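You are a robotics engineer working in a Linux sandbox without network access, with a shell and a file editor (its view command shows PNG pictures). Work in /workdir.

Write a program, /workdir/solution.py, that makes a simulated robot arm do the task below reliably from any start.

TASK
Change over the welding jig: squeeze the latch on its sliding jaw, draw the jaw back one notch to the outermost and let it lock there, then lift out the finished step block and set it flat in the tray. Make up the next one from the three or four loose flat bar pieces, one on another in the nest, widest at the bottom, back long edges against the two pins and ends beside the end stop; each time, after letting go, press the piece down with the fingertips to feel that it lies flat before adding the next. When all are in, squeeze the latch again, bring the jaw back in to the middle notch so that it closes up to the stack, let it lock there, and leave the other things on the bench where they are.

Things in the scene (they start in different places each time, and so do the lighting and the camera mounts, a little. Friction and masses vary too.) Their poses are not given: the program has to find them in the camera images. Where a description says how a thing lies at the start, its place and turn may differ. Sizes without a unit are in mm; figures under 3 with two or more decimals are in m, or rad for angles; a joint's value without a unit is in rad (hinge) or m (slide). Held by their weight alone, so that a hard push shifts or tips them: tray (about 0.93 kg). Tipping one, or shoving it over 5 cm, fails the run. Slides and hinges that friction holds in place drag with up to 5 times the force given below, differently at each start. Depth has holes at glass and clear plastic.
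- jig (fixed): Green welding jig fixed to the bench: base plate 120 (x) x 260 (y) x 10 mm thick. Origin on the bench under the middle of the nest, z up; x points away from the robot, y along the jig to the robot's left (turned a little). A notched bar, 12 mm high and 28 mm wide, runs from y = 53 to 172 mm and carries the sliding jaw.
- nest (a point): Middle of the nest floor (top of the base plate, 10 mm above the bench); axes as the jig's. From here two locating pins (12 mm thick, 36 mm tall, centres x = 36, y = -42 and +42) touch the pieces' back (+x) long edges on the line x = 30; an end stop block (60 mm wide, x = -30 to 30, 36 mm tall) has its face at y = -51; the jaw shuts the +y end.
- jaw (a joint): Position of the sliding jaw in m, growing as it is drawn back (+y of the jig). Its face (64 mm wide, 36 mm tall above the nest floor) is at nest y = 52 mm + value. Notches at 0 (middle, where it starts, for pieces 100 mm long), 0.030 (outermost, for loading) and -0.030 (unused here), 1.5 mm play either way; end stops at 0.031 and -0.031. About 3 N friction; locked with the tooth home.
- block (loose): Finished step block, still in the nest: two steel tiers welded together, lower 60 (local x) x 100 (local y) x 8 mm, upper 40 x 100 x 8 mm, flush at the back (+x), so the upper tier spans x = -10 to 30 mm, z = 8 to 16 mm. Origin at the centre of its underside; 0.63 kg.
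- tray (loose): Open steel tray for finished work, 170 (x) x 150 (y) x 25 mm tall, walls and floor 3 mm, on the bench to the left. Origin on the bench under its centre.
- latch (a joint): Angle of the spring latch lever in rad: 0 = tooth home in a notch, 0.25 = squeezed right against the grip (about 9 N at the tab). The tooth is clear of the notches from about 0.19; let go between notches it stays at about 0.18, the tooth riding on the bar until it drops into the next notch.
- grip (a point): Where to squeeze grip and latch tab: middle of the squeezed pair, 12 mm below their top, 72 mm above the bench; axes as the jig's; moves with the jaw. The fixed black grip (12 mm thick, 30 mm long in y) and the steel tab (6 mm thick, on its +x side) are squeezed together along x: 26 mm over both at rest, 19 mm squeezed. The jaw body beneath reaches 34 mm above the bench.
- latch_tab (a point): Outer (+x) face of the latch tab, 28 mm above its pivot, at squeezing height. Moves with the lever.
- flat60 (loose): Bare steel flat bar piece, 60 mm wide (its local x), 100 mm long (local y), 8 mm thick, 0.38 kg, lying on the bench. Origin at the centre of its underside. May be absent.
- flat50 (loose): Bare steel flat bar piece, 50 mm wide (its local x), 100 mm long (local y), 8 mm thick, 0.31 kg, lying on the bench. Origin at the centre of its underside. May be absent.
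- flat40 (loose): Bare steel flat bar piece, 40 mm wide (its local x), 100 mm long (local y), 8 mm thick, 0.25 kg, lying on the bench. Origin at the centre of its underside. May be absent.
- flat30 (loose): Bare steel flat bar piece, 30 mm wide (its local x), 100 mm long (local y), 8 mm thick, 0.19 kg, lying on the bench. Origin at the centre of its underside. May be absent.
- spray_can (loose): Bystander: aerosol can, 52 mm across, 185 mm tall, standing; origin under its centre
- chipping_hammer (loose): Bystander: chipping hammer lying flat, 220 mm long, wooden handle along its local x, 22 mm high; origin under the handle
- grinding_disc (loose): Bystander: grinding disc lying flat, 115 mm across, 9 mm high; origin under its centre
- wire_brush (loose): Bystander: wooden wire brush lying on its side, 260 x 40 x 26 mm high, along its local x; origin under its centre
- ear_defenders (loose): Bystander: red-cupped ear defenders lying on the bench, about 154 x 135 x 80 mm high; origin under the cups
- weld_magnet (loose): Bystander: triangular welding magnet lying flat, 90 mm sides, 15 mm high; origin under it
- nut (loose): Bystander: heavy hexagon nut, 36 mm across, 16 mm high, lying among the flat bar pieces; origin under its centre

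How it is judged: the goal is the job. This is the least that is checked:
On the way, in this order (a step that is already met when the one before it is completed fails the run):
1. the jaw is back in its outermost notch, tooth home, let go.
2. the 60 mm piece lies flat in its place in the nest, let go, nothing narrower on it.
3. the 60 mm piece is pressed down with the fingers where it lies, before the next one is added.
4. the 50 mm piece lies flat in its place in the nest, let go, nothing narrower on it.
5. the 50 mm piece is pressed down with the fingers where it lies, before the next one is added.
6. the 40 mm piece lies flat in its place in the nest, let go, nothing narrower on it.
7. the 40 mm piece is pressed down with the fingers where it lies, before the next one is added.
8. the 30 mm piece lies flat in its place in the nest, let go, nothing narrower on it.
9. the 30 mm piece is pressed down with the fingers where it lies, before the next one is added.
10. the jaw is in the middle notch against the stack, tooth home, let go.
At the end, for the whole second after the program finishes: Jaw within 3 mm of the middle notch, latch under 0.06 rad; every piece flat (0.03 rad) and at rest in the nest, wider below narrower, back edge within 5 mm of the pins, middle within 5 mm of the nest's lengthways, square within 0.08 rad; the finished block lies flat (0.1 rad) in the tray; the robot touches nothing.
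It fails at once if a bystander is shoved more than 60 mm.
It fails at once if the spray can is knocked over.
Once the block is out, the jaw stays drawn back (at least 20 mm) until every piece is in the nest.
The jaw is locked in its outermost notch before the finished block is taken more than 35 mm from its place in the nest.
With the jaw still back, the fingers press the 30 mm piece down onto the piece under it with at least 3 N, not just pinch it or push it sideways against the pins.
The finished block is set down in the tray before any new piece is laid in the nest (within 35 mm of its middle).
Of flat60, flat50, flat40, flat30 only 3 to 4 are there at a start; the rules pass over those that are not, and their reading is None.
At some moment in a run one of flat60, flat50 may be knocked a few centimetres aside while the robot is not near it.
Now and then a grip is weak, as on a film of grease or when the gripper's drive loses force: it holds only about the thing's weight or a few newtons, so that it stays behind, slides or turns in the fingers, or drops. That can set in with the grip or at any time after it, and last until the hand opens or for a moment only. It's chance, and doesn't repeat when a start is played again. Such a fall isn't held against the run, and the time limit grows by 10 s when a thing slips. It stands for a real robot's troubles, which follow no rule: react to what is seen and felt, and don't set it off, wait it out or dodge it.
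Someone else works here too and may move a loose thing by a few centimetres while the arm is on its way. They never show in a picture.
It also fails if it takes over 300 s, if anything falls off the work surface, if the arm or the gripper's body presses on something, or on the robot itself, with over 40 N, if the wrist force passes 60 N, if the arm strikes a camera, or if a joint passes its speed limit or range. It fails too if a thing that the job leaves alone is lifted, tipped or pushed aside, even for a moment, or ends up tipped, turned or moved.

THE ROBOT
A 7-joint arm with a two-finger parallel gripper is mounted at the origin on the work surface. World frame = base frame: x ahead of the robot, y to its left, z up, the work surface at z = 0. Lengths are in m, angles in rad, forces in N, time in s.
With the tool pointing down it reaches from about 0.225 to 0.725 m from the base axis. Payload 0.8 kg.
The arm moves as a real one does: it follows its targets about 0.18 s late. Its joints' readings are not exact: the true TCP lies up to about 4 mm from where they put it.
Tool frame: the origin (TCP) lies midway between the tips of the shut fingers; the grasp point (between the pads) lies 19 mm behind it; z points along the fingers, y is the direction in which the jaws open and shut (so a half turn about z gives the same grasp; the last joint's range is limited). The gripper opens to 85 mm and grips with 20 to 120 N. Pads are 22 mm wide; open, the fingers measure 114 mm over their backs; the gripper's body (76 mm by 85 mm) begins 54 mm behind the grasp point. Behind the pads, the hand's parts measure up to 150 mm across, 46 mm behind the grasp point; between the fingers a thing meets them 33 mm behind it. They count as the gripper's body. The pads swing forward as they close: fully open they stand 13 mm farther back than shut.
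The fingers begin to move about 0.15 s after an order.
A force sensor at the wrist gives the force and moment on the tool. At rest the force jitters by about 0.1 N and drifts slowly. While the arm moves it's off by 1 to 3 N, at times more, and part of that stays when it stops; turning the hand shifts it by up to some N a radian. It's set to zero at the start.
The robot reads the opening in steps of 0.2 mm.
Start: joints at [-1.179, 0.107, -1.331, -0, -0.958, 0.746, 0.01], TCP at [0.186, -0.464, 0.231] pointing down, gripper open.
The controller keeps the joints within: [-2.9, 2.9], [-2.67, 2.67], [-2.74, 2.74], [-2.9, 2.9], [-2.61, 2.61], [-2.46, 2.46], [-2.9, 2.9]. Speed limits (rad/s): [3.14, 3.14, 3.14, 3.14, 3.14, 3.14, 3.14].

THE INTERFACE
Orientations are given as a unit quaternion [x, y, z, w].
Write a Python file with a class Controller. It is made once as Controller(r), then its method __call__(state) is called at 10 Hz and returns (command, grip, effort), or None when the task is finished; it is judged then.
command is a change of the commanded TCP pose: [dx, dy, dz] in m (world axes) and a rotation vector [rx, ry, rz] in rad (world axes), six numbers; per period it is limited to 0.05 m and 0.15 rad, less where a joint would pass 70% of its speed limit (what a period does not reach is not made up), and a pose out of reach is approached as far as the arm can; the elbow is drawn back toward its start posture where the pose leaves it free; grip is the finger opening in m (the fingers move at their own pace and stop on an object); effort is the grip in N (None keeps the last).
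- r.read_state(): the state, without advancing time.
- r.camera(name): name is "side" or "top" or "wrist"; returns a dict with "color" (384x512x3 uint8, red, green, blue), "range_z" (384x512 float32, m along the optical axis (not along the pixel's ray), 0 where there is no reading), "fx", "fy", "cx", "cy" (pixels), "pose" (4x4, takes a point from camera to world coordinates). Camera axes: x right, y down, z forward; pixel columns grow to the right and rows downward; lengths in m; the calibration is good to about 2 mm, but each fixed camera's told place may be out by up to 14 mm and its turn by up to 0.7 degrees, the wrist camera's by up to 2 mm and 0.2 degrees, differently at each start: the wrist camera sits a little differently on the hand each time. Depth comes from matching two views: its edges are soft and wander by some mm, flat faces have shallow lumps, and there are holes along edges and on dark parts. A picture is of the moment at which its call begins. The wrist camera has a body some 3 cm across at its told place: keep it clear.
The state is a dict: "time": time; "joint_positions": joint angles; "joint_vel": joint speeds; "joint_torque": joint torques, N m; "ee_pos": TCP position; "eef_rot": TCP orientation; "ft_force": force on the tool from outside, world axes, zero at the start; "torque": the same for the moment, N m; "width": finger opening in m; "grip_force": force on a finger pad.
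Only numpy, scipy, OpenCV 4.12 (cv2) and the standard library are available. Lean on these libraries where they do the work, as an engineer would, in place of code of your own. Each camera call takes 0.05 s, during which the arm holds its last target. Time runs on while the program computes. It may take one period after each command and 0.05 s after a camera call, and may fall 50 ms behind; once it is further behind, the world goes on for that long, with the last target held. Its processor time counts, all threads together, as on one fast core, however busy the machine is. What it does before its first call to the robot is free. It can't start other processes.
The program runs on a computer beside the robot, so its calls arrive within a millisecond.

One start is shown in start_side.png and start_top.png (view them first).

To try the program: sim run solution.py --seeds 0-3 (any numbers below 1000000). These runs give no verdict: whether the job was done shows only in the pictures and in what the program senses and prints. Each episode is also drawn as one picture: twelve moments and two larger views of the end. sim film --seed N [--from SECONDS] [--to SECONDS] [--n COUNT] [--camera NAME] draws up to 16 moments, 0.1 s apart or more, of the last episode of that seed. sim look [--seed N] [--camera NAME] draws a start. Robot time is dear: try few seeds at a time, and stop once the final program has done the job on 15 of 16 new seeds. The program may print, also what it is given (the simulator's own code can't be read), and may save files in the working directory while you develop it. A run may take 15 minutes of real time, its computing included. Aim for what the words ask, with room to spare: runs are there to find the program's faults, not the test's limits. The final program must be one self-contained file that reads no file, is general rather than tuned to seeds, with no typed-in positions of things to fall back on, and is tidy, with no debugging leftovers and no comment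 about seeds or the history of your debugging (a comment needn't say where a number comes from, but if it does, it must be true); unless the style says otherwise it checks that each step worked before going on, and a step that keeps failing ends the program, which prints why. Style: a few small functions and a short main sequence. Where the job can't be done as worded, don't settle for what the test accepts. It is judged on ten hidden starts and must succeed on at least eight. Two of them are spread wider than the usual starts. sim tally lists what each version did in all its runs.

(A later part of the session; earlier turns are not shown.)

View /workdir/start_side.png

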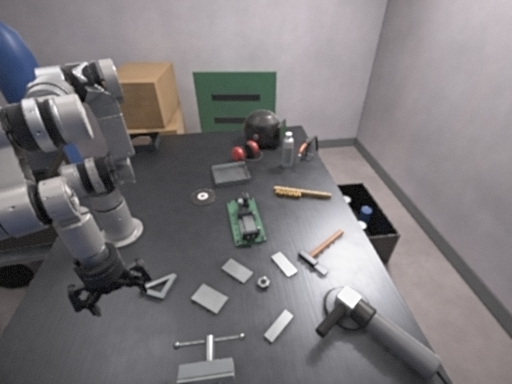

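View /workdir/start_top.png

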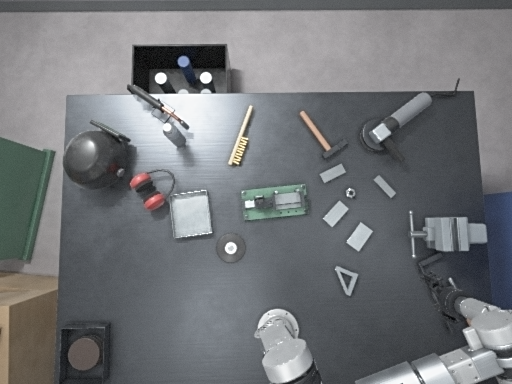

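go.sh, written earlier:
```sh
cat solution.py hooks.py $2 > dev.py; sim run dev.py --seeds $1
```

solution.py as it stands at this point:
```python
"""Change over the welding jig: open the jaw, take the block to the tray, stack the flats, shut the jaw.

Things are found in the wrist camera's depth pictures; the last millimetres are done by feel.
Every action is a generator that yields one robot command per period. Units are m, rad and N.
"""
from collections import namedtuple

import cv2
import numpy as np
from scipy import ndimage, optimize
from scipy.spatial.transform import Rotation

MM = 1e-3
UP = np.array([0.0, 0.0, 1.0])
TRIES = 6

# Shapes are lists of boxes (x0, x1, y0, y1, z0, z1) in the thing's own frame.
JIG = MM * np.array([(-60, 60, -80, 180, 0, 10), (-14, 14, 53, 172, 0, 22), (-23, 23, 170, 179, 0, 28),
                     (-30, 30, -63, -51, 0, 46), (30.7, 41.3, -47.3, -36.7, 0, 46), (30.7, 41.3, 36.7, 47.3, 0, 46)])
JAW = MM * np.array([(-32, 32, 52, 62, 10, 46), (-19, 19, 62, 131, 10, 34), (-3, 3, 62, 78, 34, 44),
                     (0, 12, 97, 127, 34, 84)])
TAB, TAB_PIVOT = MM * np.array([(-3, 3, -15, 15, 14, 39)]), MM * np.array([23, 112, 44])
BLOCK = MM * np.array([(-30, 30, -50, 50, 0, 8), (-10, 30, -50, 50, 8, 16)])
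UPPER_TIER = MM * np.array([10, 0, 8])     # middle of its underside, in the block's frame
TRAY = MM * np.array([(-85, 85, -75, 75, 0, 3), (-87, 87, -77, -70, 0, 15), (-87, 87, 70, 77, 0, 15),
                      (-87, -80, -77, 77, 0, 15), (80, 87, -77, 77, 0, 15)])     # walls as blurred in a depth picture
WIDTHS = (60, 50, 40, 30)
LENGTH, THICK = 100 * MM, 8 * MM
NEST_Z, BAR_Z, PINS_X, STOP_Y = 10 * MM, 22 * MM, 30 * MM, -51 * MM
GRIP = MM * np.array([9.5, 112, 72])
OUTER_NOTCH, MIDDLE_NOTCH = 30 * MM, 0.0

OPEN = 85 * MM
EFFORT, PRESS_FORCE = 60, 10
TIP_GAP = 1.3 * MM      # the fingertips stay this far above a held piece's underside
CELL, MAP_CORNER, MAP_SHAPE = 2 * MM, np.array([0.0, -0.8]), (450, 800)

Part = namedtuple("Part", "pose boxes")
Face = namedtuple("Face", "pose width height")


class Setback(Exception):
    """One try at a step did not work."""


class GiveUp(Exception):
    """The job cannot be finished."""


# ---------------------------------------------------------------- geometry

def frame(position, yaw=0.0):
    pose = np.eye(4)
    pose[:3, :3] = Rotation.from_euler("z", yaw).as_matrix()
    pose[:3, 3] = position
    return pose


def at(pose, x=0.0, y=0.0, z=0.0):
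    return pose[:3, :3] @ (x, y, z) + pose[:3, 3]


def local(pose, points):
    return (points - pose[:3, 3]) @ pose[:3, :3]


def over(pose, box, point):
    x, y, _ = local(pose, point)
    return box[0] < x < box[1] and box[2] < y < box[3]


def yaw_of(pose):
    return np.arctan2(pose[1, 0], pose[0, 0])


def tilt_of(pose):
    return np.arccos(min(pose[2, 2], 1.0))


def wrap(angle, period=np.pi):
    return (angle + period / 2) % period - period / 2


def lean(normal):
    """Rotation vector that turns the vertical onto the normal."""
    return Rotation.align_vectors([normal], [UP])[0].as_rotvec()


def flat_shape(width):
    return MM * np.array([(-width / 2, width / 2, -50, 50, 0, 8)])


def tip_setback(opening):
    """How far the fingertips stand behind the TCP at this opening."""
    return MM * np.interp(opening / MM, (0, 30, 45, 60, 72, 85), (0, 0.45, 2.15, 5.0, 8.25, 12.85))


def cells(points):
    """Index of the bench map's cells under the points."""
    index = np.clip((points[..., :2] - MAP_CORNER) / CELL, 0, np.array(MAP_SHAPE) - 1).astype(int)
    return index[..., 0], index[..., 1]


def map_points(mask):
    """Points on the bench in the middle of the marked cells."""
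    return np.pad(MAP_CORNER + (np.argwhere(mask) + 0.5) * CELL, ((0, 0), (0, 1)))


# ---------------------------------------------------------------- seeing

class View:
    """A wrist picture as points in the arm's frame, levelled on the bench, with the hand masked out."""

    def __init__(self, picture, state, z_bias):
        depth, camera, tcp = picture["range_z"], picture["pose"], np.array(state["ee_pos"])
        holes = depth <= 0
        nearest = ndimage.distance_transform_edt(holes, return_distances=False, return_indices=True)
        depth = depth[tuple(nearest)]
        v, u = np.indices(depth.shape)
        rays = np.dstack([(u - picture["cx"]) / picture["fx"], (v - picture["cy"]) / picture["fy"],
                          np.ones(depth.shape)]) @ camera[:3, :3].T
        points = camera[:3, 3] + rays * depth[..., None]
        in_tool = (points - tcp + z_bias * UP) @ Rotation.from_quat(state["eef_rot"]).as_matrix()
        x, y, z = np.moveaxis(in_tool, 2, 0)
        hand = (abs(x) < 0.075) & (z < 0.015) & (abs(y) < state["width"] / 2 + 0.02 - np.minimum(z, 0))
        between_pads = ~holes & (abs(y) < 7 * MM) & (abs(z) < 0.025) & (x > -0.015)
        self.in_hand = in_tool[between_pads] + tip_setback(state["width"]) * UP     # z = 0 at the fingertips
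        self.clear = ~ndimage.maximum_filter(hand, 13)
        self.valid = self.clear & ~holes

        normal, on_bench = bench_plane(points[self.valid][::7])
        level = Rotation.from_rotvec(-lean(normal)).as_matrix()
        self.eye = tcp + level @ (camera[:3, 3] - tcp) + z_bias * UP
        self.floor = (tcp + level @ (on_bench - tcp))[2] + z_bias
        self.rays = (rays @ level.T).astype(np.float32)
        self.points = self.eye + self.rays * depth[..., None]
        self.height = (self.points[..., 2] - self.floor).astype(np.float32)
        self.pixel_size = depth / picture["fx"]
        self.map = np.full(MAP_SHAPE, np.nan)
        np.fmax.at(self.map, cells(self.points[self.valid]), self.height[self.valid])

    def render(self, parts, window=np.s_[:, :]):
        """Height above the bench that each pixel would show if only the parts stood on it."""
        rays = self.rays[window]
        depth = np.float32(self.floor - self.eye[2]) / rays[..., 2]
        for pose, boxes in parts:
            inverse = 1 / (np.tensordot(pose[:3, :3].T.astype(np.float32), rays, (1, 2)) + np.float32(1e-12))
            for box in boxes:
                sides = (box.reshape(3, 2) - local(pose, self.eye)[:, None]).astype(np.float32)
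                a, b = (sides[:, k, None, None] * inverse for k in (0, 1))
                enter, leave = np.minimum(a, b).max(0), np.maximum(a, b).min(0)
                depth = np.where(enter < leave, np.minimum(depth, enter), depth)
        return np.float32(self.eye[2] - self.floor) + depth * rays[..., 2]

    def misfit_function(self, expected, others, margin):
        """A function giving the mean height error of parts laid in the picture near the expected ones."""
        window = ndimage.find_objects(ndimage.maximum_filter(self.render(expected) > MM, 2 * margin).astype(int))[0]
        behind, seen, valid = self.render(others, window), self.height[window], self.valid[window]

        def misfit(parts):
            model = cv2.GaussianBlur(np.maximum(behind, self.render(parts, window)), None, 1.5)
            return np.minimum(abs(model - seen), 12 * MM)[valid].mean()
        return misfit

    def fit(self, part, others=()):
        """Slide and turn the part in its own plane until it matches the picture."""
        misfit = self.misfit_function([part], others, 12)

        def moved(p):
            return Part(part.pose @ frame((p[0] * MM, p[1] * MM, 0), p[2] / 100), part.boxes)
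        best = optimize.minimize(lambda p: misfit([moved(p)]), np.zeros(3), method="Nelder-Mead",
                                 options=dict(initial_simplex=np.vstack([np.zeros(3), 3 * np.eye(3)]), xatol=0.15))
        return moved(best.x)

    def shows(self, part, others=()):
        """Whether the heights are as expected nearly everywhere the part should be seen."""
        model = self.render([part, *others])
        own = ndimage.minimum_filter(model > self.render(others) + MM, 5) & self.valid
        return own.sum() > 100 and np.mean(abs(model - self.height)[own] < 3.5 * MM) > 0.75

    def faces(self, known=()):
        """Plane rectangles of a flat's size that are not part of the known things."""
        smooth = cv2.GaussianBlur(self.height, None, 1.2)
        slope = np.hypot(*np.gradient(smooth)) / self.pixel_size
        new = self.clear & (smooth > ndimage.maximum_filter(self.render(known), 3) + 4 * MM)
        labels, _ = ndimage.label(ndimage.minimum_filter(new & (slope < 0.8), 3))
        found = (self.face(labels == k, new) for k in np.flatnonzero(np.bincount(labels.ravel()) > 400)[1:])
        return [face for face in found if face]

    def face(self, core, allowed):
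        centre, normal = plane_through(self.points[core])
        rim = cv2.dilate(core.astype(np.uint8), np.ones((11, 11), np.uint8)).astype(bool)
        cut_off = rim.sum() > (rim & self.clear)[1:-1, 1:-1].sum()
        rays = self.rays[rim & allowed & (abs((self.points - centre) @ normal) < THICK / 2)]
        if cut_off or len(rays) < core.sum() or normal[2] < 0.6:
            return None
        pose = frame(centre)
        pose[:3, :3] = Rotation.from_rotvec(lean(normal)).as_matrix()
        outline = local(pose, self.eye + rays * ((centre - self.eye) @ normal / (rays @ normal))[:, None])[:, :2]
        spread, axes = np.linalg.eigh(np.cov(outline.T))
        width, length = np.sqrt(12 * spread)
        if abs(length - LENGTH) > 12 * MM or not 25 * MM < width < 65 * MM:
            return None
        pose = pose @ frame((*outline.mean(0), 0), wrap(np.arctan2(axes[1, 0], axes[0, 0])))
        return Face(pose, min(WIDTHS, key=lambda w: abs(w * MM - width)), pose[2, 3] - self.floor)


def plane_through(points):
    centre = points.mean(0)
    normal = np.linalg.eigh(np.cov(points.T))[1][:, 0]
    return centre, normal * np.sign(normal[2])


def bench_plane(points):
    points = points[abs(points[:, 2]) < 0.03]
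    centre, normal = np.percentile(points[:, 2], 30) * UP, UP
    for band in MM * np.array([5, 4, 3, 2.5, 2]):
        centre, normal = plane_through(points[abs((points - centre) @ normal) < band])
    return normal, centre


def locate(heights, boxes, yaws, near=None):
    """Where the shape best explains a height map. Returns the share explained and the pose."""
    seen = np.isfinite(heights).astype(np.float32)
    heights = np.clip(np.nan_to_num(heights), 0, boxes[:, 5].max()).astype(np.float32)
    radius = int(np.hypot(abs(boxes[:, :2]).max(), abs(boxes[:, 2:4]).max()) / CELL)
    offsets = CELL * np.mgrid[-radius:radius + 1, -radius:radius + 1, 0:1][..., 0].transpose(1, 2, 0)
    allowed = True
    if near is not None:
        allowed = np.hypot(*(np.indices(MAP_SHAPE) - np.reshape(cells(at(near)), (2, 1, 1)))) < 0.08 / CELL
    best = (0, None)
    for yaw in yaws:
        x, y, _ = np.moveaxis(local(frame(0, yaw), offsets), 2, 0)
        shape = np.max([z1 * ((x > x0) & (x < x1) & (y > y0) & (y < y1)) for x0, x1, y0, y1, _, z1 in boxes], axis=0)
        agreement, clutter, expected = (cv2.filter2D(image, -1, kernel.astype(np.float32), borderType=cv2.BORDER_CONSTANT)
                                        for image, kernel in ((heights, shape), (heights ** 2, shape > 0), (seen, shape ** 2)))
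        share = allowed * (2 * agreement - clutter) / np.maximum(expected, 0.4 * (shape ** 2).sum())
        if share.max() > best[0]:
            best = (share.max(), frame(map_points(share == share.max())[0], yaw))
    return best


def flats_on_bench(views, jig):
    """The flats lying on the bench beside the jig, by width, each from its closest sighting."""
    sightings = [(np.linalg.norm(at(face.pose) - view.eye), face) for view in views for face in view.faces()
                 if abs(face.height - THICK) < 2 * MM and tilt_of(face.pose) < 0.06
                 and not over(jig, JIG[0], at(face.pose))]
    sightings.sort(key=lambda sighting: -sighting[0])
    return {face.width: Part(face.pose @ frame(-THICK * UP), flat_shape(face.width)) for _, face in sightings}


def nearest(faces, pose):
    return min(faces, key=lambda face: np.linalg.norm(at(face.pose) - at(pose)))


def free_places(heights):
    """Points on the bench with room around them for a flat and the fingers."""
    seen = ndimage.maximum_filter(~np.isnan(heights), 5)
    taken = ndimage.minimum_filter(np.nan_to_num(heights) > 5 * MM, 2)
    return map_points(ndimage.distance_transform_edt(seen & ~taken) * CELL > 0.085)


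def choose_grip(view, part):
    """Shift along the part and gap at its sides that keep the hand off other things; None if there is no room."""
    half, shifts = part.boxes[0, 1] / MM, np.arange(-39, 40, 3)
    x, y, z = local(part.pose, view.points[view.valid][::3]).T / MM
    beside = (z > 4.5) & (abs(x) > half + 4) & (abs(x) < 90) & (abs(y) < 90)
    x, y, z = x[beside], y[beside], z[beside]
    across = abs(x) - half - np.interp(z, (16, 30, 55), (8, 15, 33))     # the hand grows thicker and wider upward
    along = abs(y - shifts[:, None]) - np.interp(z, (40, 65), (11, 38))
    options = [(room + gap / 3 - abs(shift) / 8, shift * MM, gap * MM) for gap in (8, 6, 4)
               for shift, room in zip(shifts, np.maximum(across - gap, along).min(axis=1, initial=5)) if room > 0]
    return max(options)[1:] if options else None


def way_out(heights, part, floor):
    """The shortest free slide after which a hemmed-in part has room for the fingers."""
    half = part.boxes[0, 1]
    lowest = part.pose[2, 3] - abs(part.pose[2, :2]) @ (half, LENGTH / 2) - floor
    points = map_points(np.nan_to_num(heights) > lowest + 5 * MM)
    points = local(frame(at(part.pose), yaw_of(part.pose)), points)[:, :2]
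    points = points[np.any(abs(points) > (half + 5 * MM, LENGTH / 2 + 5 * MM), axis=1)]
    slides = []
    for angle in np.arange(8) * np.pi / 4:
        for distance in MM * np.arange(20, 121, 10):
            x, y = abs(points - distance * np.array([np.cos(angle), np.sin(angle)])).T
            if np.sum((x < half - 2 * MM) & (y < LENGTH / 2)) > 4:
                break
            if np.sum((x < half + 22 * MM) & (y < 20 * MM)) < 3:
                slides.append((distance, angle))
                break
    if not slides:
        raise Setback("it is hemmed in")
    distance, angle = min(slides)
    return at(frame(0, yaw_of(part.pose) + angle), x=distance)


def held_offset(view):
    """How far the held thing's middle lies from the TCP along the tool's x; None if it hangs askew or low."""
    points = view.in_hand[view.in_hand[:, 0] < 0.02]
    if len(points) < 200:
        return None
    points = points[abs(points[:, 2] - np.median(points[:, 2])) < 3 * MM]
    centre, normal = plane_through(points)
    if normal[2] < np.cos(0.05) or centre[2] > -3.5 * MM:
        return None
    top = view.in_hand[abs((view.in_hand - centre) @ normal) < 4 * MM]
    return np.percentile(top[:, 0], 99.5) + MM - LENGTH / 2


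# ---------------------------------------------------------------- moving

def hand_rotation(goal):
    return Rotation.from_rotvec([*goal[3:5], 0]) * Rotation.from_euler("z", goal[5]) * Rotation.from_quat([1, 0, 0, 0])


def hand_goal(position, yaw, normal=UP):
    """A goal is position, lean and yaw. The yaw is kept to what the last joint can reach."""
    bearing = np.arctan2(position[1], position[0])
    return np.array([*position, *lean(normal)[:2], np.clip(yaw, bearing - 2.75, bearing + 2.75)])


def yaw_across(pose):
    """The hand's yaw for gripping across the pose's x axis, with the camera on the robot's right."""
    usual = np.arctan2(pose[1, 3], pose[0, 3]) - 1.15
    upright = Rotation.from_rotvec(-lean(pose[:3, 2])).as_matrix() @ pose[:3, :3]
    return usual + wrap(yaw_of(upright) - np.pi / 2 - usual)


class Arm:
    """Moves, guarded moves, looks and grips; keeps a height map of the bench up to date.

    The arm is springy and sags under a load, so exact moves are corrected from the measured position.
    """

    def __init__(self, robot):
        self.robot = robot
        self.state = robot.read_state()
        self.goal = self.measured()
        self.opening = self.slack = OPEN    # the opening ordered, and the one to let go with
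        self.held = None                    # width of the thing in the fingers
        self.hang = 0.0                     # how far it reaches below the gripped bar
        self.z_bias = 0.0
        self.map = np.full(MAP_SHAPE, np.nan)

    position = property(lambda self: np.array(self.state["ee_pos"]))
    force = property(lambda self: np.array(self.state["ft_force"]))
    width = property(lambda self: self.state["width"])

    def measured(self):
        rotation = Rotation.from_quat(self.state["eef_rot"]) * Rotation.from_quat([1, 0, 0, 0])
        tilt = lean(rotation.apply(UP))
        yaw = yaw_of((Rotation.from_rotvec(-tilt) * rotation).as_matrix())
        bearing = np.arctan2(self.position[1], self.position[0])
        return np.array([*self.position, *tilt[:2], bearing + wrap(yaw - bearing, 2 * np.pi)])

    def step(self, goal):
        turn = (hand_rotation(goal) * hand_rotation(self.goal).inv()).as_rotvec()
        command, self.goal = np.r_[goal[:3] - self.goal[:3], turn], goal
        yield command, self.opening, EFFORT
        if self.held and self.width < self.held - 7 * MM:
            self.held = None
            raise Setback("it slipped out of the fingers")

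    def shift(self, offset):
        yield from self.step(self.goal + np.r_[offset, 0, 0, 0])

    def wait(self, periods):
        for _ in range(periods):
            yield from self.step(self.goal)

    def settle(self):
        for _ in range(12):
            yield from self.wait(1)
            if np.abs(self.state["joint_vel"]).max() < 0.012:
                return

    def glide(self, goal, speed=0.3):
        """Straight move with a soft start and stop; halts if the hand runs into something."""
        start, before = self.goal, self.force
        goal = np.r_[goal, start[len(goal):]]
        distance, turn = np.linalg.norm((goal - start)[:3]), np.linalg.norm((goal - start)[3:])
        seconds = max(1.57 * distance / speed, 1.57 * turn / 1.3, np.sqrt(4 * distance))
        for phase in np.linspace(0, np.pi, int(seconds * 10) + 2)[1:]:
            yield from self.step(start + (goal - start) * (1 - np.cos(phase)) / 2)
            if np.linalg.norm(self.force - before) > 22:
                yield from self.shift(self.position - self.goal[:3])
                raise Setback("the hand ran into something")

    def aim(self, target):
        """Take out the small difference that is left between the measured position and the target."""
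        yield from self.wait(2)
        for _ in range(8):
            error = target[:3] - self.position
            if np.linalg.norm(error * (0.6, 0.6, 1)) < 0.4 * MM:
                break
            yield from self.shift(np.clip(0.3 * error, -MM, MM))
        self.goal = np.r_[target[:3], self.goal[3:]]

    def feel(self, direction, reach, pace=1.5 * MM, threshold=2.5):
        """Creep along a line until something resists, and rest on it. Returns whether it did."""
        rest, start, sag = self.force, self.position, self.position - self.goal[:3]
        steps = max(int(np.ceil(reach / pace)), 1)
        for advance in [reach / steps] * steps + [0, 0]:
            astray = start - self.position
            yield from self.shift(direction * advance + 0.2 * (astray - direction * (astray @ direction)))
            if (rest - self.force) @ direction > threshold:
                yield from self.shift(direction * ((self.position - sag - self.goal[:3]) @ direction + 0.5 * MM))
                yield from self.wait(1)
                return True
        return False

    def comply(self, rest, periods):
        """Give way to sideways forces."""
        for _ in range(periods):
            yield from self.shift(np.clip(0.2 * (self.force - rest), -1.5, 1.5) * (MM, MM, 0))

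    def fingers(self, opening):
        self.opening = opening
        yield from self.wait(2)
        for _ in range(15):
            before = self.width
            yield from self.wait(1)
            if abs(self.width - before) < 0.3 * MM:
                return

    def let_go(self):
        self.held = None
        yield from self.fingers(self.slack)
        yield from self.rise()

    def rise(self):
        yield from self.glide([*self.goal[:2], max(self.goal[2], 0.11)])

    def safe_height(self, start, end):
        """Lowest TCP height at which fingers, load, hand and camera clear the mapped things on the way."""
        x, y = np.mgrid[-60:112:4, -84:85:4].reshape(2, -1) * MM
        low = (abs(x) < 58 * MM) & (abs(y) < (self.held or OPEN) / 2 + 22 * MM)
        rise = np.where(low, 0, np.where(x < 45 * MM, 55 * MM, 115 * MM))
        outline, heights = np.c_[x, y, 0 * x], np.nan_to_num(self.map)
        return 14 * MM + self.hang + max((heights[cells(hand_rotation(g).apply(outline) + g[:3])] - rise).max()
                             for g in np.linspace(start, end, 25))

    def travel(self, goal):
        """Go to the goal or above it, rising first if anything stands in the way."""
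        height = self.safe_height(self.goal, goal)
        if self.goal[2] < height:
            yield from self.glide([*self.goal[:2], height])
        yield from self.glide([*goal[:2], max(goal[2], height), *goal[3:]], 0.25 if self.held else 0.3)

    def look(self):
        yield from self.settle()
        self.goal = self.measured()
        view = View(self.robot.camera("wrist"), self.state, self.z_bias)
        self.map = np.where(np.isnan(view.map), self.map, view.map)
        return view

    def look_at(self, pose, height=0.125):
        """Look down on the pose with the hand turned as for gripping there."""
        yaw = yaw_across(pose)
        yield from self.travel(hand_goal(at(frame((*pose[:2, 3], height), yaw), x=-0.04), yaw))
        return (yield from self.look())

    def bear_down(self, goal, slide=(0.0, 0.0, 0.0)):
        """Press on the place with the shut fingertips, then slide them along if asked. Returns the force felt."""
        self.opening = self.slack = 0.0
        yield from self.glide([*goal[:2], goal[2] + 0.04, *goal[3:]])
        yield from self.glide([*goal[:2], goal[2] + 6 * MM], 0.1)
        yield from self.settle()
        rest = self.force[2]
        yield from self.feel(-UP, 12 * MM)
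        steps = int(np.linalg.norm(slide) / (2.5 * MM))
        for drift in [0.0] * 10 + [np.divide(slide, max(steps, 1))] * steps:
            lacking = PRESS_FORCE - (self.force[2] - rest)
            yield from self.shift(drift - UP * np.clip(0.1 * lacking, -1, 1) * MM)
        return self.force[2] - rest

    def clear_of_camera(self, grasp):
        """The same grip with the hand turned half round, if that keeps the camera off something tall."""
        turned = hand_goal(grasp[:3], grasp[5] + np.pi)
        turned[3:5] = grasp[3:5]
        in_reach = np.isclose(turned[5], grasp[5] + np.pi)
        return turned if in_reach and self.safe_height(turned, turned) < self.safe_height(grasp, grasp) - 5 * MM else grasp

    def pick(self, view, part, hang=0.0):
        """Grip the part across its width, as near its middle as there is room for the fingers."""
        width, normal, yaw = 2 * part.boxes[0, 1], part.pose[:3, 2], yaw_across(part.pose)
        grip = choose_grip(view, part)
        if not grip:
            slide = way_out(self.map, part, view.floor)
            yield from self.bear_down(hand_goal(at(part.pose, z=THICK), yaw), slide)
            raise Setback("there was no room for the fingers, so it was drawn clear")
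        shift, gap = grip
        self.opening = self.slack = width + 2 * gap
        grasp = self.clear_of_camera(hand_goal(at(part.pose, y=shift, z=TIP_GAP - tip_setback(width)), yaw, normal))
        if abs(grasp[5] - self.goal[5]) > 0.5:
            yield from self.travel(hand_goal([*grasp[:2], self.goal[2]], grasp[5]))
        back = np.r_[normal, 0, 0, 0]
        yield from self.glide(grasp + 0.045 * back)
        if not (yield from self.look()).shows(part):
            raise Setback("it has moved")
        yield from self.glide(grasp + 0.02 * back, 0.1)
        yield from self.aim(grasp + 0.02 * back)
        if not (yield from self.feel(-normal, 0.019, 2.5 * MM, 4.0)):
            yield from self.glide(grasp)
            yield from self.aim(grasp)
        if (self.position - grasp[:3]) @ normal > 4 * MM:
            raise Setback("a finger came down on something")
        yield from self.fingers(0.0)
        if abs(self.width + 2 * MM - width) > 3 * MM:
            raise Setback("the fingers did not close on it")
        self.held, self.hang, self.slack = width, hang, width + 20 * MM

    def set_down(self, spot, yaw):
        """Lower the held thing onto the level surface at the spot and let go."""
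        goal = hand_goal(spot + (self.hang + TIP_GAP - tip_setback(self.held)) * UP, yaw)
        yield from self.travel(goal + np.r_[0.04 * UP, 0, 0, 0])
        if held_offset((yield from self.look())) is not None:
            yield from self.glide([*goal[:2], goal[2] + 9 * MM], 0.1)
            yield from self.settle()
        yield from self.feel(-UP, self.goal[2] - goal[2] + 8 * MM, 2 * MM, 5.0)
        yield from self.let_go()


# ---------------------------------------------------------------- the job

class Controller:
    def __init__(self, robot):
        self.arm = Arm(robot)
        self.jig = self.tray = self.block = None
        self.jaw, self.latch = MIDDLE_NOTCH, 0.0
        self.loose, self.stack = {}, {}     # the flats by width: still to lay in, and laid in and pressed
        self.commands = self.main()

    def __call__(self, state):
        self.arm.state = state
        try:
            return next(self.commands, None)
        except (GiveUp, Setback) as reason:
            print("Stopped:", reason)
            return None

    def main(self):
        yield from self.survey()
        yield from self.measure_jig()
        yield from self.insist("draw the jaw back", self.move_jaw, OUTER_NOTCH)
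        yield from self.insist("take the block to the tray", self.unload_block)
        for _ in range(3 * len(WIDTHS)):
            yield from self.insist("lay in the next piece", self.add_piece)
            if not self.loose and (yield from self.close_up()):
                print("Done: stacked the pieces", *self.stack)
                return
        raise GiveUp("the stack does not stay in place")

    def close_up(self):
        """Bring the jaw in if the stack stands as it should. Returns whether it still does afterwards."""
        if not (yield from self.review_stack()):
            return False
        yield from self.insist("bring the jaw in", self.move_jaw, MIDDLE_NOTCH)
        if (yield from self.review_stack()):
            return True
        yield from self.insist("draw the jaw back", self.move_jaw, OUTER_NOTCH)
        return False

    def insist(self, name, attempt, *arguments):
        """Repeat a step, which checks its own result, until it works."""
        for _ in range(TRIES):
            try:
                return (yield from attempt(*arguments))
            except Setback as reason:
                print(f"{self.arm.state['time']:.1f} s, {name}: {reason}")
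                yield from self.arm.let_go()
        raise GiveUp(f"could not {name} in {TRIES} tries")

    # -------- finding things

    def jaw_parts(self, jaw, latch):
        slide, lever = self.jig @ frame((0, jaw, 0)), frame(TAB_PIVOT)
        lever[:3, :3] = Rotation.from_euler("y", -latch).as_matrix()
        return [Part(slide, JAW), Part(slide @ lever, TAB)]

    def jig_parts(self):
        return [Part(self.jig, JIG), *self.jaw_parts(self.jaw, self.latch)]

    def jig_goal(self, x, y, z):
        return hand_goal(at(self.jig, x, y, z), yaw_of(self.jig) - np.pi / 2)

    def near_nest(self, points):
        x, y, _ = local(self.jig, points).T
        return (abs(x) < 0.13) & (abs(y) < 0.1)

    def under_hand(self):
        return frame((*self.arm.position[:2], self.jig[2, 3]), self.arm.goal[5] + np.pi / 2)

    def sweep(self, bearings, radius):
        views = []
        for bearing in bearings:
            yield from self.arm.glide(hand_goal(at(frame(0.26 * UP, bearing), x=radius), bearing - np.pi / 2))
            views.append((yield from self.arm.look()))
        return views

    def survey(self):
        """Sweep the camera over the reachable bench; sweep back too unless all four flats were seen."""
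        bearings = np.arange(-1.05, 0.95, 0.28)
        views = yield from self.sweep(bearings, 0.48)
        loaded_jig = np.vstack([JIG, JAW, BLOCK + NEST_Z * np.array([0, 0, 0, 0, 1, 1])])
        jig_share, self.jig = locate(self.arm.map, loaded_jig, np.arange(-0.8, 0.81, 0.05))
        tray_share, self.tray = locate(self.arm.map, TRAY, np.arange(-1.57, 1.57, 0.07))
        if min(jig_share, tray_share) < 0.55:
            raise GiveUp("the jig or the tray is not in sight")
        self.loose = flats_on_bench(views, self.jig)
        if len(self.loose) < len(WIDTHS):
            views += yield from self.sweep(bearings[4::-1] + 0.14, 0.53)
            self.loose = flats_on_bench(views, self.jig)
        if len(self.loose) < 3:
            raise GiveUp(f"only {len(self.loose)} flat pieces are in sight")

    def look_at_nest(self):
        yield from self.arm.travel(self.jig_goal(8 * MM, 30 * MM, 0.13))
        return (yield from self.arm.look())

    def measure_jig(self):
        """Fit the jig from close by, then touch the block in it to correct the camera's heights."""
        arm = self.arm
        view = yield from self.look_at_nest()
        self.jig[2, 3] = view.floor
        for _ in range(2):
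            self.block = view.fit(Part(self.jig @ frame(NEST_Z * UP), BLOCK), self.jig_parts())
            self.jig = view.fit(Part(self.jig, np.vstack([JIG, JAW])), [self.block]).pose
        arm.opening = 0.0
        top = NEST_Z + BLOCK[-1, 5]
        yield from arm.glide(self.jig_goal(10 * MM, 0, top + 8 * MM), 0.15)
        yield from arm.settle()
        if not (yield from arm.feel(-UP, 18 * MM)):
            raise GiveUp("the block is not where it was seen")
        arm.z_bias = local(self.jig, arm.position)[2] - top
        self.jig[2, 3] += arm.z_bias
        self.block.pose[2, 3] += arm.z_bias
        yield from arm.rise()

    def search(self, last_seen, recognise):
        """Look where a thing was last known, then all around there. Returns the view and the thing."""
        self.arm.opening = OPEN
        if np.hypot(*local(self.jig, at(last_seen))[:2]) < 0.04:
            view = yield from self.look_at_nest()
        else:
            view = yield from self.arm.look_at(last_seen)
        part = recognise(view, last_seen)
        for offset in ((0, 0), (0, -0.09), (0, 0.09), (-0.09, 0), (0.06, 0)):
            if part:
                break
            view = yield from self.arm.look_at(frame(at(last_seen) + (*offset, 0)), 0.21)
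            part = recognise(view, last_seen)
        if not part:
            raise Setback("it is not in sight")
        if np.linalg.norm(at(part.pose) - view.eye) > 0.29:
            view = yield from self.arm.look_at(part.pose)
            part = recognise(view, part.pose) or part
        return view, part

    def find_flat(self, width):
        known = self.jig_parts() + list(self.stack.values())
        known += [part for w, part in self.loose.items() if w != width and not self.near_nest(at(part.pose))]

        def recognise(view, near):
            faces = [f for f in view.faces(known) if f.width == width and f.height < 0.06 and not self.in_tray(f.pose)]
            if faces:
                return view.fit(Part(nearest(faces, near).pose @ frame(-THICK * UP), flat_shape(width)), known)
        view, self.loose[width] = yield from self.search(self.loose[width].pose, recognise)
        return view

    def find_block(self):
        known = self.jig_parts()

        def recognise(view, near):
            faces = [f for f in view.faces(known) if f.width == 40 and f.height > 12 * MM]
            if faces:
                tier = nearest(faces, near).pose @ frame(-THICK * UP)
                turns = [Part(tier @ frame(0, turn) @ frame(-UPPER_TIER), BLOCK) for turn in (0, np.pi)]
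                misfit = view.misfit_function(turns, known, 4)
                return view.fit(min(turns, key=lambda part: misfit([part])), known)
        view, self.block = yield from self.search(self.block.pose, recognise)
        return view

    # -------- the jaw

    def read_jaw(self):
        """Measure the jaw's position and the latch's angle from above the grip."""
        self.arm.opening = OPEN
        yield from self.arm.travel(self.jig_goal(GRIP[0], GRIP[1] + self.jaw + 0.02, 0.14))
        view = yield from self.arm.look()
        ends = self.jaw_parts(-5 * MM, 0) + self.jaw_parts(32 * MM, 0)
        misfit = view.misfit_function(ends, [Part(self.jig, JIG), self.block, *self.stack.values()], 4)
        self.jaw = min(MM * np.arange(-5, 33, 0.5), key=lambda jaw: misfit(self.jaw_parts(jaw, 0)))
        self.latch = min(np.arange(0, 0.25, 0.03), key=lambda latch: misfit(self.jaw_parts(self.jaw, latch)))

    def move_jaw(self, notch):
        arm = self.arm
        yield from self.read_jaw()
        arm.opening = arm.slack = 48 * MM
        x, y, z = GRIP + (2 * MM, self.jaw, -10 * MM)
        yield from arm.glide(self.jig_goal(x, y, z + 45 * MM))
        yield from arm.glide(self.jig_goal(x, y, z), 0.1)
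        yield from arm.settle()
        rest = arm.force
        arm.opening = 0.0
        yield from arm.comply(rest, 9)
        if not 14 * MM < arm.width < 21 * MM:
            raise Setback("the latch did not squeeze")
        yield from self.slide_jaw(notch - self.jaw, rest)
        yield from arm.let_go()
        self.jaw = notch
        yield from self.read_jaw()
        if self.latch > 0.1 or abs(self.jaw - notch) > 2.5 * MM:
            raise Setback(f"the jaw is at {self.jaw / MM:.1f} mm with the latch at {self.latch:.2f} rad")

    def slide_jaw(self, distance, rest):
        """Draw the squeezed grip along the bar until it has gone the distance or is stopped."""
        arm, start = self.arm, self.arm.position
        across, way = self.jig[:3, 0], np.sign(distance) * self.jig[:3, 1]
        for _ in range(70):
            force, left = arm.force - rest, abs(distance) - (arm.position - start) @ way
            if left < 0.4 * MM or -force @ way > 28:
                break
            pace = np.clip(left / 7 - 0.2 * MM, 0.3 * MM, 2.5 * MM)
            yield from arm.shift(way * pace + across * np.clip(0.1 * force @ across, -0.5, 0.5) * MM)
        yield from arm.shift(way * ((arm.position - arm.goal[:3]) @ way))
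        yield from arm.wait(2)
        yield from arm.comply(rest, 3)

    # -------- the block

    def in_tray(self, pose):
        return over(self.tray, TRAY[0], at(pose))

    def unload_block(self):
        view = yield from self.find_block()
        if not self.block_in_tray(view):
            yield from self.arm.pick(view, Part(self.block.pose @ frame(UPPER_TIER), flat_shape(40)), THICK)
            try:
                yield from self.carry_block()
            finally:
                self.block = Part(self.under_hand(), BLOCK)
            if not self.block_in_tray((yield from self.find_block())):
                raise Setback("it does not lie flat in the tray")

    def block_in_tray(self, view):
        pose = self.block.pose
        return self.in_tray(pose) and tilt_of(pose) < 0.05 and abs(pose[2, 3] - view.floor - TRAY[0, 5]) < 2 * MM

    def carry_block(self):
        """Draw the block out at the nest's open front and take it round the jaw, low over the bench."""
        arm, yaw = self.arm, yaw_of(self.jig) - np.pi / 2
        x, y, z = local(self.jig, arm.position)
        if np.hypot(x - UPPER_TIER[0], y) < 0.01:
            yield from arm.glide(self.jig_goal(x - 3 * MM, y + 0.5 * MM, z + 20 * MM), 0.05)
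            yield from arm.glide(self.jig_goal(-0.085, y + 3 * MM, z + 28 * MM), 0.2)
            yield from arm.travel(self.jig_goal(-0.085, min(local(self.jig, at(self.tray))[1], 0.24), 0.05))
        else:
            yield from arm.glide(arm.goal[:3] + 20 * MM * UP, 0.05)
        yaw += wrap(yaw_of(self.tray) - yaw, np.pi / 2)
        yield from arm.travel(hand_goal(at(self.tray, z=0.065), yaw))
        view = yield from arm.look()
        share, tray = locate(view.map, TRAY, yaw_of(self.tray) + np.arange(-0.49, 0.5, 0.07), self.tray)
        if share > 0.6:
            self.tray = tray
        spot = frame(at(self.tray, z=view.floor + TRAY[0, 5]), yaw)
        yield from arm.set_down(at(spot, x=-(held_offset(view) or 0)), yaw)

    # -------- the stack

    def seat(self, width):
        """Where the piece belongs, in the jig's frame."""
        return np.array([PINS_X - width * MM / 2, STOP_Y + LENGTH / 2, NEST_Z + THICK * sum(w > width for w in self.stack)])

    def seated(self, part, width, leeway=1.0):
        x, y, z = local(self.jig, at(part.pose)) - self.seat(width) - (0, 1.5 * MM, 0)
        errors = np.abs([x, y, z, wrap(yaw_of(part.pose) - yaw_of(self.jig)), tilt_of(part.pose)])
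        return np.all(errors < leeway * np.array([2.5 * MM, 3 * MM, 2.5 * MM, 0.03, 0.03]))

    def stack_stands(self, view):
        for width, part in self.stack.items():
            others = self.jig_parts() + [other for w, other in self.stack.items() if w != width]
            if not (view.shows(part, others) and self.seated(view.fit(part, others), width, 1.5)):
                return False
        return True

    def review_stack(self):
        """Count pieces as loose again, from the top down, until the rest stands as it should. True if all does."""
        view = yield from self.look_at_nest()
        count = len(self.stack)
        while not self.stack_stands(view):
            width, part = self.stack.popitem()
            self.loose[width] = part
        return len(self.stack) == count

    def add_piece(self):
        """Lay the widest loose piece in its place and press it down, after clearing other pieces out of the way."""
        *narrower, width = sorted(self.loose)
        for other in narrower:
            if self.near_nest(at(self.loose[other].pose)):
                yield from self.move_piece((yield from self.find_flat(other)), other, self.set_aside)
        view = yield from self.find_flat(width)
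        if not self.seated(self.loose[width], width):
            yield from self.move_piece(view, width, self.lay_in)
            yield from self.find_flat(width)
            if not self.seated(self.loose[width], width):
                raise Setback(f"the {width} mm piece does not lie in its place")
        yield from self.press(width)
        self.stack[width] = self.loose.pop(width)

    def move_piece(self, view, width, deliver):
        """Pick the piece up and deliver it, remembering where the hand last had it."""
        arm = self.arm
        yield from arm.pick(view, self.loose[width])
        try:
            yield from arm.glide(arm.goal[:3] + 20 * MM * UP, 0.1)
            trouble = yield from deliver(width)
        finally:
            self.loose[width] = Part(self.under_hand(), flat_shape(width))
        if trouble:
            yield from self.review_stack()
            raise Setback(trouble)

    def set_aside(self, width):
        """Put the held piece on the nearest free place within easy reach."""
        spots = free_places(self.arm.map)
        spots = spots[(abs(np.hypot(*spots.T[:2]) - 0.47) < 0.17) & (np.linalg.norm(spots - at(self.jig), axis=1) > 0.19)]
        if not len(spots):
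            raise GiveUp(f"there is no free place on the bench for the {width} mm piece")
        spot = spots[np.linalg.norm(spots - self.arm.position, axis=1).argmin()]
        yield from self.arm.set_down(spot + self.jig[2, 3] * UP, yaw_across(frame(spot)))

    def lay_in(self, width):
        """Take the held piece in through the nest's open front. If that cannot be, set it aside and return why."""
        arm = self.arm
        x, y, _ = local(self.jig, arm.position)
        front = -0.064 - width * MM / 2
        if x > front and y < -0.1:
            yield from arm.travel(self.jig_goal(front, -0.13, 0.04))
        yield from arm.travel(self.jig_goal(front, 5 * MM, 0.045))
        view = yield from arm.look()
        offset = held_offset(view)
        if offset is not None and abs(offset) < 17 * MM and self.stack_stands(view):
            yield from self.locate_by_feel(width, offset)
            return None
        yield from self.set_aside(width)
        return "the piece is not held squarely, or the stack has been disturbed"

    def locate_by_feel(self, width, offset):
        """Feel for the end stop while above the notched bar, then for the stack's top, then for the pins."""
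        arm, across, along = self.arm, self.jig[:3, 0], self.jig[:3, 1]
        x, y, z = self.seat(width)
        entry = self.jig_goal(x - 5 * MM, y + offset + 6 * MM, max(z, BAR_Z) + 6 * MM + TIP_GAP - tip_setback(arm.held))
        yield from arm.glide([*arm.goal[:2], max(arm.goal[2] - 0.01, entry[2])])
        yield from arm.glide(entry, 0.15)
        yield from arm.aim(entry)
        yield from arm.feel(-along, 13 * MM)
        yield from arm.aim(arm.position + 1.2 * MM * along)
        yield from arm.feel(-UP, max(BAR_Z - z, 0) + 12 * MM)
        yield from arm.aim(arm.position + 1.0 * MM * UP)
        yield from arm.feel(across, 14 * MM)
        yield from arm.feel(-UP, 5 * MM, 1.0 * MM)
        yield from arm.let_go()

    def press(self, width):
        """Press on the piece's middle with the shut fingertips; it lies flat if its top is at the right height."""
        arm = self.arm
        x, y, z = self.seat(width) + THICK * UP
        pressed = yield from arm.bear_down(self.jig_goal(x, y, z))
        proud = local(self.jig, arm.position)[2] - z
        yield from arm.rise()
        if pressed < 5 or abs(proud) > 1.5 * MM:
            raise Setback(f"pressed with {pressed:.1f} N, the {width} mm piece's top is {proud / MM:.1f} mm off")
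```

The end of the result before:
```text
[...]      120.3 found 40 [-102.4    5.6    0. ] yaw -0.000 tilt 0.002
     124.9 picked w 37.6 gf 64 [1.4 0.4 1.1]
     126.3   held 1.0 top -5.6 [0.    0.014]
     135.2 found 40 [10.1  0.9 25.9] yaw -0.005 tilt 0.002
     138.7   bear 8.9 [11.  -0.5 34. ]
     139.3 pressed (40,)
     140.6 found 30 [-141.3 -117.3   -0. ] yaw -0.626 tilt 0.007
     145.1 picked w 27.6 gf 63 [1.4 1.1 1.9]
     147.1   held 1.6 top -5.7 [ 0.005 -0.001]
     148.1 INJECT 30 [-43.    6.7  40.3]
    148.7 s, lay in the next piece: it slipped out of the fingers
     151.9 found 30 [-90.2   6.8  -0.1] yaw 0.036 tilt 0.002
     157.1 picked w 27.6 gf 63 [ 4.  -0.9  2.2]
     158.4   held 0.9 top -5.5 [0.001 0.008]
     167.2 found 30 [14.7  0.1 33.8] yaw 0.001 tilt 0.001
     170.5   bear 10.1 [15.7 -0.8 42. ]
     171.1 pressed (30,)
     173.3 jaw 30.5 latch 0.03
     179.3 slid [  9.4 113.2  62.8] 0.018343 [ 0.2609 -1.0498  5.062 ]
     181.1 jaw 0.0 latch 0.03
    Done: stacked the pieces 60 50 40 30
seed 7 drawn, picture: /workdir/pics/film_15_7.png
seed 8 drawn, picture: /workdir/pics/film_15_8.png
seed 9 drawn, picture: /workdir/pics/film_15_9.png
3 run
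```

```bash
cd /workdir; python3 - <<'E'
s=open('solution.py').read()
def rep(a,b):
    global s
    assert s.count(a)==1,a
    s=s.replace(a,b)
rep("        yield from arm.glide([*arm.goal[:2], max(arm.goal[2] - 0.01, entry[2])])\n","")
rep("[0.0] * 10 +","[0.0] * 12 +")
rep("""then all around there. Returns""","""then around there, then along the bench. Returns""")
rep("""        for offset in ((0, 0), (0, -0.09), (0, 0.09), (-0.09, 0), (0.06, 0)):
            if part:
                break
            view = yield from self.arm.look_at(frame(at(last_seen) + (*offset, 0)), 0.21)
""","""        around = [at(last_seen) + (0, side, 0) for side in (0, -0.09, 0.09)]
        for place in around + [at(frame(0, bearing), x=0.48) for bearing in SWEEP[-2::-1]]:
            if part:
                break
            view = yield from self.arm.look_at(frame(place), 0.23)
""")
rep("""        bearings = np.arange(-1.05, 0.95, 0.28)
        views = yield from self.sweep(bearings, 0.48)""","""        views = yield from self.sweep(SWEEP, 0.48)""")
rep("bearings[4::-1] + 0.14","SWEEP[4::-1] + 0.14")
rep("CELL, MAP_CORNER","SWEEP = np.arange(-1.05, 0.95, 0.28)     # bearings from the base at which the camera views the bench\nCELL, MAP_CORNER")
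open('solution.py','w').write(s)
E
cat > inj2.py <<'E'
_D=set()
_sj=_C.slide_jaw
def sj(s,d,rest):
    k=d>0
    if k not in _D: _D.add(k); d=d*(.5 if k else .88); log('INJECT short jaw')
    yield from _sj(s,d,rest)
_C.slide_jaw=sj
_cc=Arm.clear_of_camera
def cc(s,g):
    if abs(_S['c'].jig[:3,3]-g[:3])[1]>.15 and 'flip' not in _D:
        t=hand_goal(g[:3],g[5]+np.pi);t[3:5]=g[3:5]
        if np.isclose(t[5],g[5]+np.pi): _D.add('flip'); log('INJECT flip'); return t
    return _cc(s,g)
Arm.clear_of_camera=cc
_pr=_C.press
def pr(s,w):
    yield from _pr(s,w)
    if len(s.stack)==1 and 'drag' not in _D:
        _D.add('drag'); log('INJECT drag',w); x,y,z=s.seat(w)+THICK*UP
        u=np.random.default_rng(int(_S['id'],16)).uniform(.015,.04)
        yield from s.arm.bear_down(s.jig_goal(x,y+.01,z),-u*s.jig[:3,0]); yield from s.arm.rise()
_C.press=pr
E
bash go.sh 10-11 inj2.py > log; grep -v "feel\|  stack.*True" log
```

```text
seed 10: ran (243.05 s, 5.4 s of it while the program computed)
  peaks (forces smoothed over 0.04 s; joint_speed as a share of its limit): {'wrist_N': 18.54, 'joint_speed': 0.43}; upsets: ['flat60 knocked at 17.9 s']
  printed:
    ID 049e586d
      10.8 locate 0.78 [0.543 0.019 0.   ] -0.25 cpu 1.31
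      10.8 locate 0.90 [0.359 0.401 0.   ] 0.25 cpu 1.66
      10.8 survey {50: array([ 0.4068, -0.2946]), 40: array([ 0.4491, -0.4572]), 60: array([ 0.5685, -0.1807]), 30: array([ 0.4973, -0.2978])} jig [0.543 0.019 0.   ] -0.25 tray [0.359 0.401 0.   ] 0.25
      19.8 jig [ 0.544   0.0197 -0.0007] -0.222 bias 1.85
      21.0 jaw -0.5 latch 0.0
      23.5 INJECT short jaw
      26.6 slid [  7.4 128.   63.1] 0.018343 [-0.6661 -2.011   5.5842]
      28.5 jaw 15.0 latch 0.21
    28.5 s, draw the jaw back: the jaw is at 15.0 mm with the latch at 0.21 rad
      30.0 jaw 15.0 latch 0.21
      35.6 slid [  7.3 141.7  62.6] 0.018564 [-0.2966 -0.8572  5.2449]
      37.5 jaw 30.0 latch 0.03
      38.8 found 60 [-1.3 -0.6 10. ] yaw -0.001 tilt 0.002
      43.0 picked w 37.6 gf 65 [-0.6  0.2  0.9]
      47.8 locate 0.90 [0.359 0.401 0.   ] 0.25 cpu 0.57
      47.8   held 1.0 top -5.7 [-0.003  0.002]
      49.1   held 0.9 top -5.7 [-0.006 -0.003]
      53.0 found 60 [-272.   329.     2.9] yaw 0.467 tilt 0.002
      56.7 found 60 [ 109.4 -185.5   -0.2] yaw 0.651 tilt 0.002
      56.7 INJECT flip
      65.2 picked w 57.7 gf 70 [ 0.9 -1.2 -2.9]
      71.8   held -1.7 top -6.4 [ 0.007 -0.014]
      81.7 found 60 [-0.  -0.7  9.8] yaw 0.005 tilt 0.001
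      85.3   bear 9.3 [ 1.3 -0.6 18. ]
      86.0 pressed (60,)
      88.2 found 50 [ -66.2 -334.5    0. ] yaw 0.644 tilt 0.001
      92.8 picked w 47.7 gf 67 [ 0.5 -1.3 -1.2]
      96.0   held 0.6 top -6.6 [-0.01  -0.003]
     105.5 found 50 [ 4.9 -1.  18. ] yaw 0.014 tilt 0.002
     109.0   bear 10.4 [ 6.1 -0.7 26. ]
     109.7 pressed (50,)
     109.7 INJECT drag 50
     114.5   bear 9.7 [-19.9  11.3  26. ]
     120.5 found 40 [  12.8 -482.9   -0.2] yaw -0.182 tilt 0.003
     125.0 picked w 37.8 gf 64 [ 1.6 -0.   0.9]
     129.4   held 0.5 top -5.9 [-0.004  0.003]
     129.4   not shown 60.0
     130.9   held 0.7 top -5.9 [-0.003  0.007]
     135.5   not shown 60.0
     135.5   not shown 60.0
    135.5 s, lay in the next piece: the piece is not held squarely, or the stack has been disturbed
     136.3 found 50 [-28.6   1.   17.9] yaw 0.015 tilt 0.010
     140.9 picked w 47.7 gf 65 [ 0.8  0.3 -0.8]
     143.3   held 1.1 top -6.3 [-0.003 -0.021]
     148.2 found 60 [ 0.  -1.6  9.9] yaw -0.001 tilt 0.000
     151.9   bear 10.1 [ 1.2  0.1 18. ]
     152.6 pressed (60,)
     154.0 found 50 [ -64.7 -178.9    0. ] yaw 0.224 tilt 0.002
     158.7 picked w 47.7 gf 67 [ 1.4 -0.4 -1.1]
     161.2   held 0.7 top -6.5 [-0.005 -0.007]
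     170.6 found 50 [ 4.7  0.2 18. ] yaw -0.005 tilt 0.002
     174.2   bear 10.5 [ 6.1 -0.7 26. ]
     174.8 pressed (50,)
     176.3 found 40 [-151.8 -112.9    0.1] yaw 0.213 tilt 0.003
     180.8 picked w 37.8 gf 64 [0.4 0.1 0.6]
     182.8   held 1.1 top -6.1 [-0.003  0.003]
     191.8 found 40 [ 9.8 -1.3 25.9] yaw -0.009 tilt 0.001
     195.5   bear 9.1 [11.  -0.3 34. ]
     196.1 pressed (40,)
     198.2 found 30 [  22.8 -318.    -0.1] yaw 0.814 tilt 0.001
     203.3 picked w 27.6 gf 63 [ 0.  -1.3  1.6]
     206.7   held -0.3 top -5.9 [-0.006  0.009]
     215.8 found 30 [14.4  0.3 33.8] yaw 0.005 tilt 0.002
     219.3   bear 8.8 [15.9 -0.6 42. ]
     219.9 pressed (30,)
     222.1 jaw 30.0 latch 0.03
     224.6 INJECT short jaw
     228.0 slid [  7.4 116.5  62.8] 0.018343 [ 0.2691 -1.42    5.3   ]
     229.8 jaw 3.5 latch 0.18
    229.8 s, bring the jaw in: the jaw is at 3.5 mm with the latch at 0.18 rad
     231.0 jaw 3.5 latch 0.18
     238.5 slid [  7.4 112.3  62.5] 0.018564 [-0.1246  0.8254  5.9721]
     240.3 jaw 0.0 latch 0.03
    Done: stacked the pieces 60 50 40 30
seed 11: ran (223.67 s, 4.97 s of it while the program computed)
  peaks (forces smoothed over 0.04 s; joint_speed as a share of its limit): {'wrist_N': 14.76, 'joint_speed': 0.47}; upsets: ['flat60 knocked at 32.3 s']
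  printed:
    ID 0444dd40
      10.8 locate 0.79 [0.497 0.143 0.   ] -0.25 cpu 1.25
      10.8 locate 0.84 [0.453 0.435 0.   ] 0.04 cpu 1.66
      20.8 survey {30: array([ 0.4048, -0.1346]), 40: array([ 0.5133, -0.4505]), 60: array([ 0.5261, -0.3099])} jig [0.497 0.143 0.   ] -0.25 tray [0.453 0.435 0.   ] 0.04
      28.1 jig [ 0.4964  0.1442 -0.0006] -0.253 bias 0.53
      29.2 jaw 0.0 latch 0.03
      31.8 INJECT short jaw
      35.0 slid [  8.9 128.1  63. ] 0.018343 [-0.1945 -1.3025  5.3619]
      36.9 jaw 15.0 latch 0.21
    36.9 s, draw the jaw back: the jaw is at 15.0 mm with the latch at 0.21 rad
      38.4 jaw 15.0 latch 0.24
      44.0 slid [  8.8 142.   62.5] 0.018564 [-0.0342 -1.1319  5.0893]
      45.8 jaw 29.5 latch 0.03
      47.1 found 60 [-1.6  0.4  9.8] yaw -0.008 tilt 0.000
      51.5 picked w 37.6 gf 65 [1.2 0.6 0.9]
      55.7 locate 0.91 [0.453 0.437 0.   ] -0.03 cpu 0.54
      55.7   held 1.1 top -5.3 [-0.003  0.009]
      57.0   held 1.2 top -5.3 [-0.001  0.002]
      61.0 found 60 [-125.   272.4    2.6] yaw 0.290 tilt 0.002
      65.4 found 60 [ 122.  -403.8   -0.1] yaw 0.421 tilt 0.003
      65.4 INJECT flip
      73.7 picked w 57.7 gf 70 [ 1.2 -1.3 -2.9]
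      80.1   held -1.7 top -6.0 [0.005 0.003]
      89.9 found 60 [-0.1 -0.7 10. ] yaw -0.004 tilt 0.002
      93.5   bear 9.5 [ 1.2 -0.2 18. ]
      94.2 pressed (60,)
      97.7 found 40 [ 168.7 -569.5   -0.2] yaw -0.724 tilt 0.004
     102.1 picked w 37.8 gf 65 [0.8 0.3 0.9]
     107.3   held 1.1 top -5.4 [-0.002  0.009]
     116.5 found 40 [ 9.8 -0.4 17.9] yaw -0.001 tilt 0.002
     120.2   bear 9.5 [11.  -0.4 26. ]
     120.8 pressed (40,)
     120.8 INJECT drag 40
     125.0   bear 8.0 [ 2.5 12.1 26. ]
     127.6 found 30 [ -20.9 -292.    -0.1] yaw 0.550 tilt 0.000
     132.0 picked w 27.6 gf 63 [ 0.9 -0.3  1.2]
     135.1   held 1.2 top -5.8 [-0.008  0.01 ]
     135.1   not shown 60.0
     136.2   held 1.3 top -5.9 [-0.007  0.004]
     140.7   not shown 60.0
     140.7   not shown 60.0
    140.7 s, lay in the next piece: the piece is not held squarely, or the stack has been disturbed
     141.4 found 40 [-5.4  0.4 17.8] yaw 0.015 tilt 0.001
     145.7 picked w 37.8 gf 64 [1.1 0.6 0.9]
     148.2   held 0.3 top -5.5 [0.001 0.01 ]
     153.2 found 60 [-0.2 -0.7  9.9] yaw -0.006 tilt 0.000
     156.8   bear 9.7 [ 0.7  0.2 18. ]
     157.5 pressed (60,)
     158.8 found 40 [  68.  -178.8   -0.1] yaw 0.258 tilt 0.003
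     163.9 picked w 37.8 gf 64 [ 0.7 -0.4 -0.3]
     167.0   held -0.1 top -6.6 [-0.003  0.004]
     176.4 found 40 [ 9.6 -1.1 17.9] yaw 0.004 tilt 0.002
     180.0   bear 9.6 [10.9 -0.2 26. ]
     180.6 pressed (40,)
     182.2 found 30 [-189.2    9.9   -0.1] yaw 0.259 tilt 0.003
     186.7 picked w 27.6 gf 63 [0.9 0.9 1.9]
     188.5   held 1.6 top -5.4 [-0.002  0.009]
     197.2 found 30 [15.   2.  25.7] yaw -0.002 tilt 0.001
     200.7   bear 10.4 [16.  -0.4 33.9]
     201.3 pressed (30,)
     203.5 jaw 30.0 latch 0.03
     206.0 INJECT short jaw
     209.3 slid [  9.  116.6  62.8] 0.018343 [ 0.0258 -1.2704  5.2462]
     211.1 jaw 3.5 latch 0.18
    211.1 s, bring the jaw in: the jaw is at 3.5 mm with the latch at 0.18 rad
     212.3 jaw 3.5 latch 0.18
     219.2 slid [  9.  112.1  62.5] 0.018564 [-1.1129  1.1722  6.0211]
     221.0 jaw 0.0 latch 0.03
    Done: stacked the pieces 60 40 30
seed 10 drawn, picture: /workdir/pics/film_17_10.png
seed 11 drawn, picture: /workdir/pics/film_17_11.png
2 run
```

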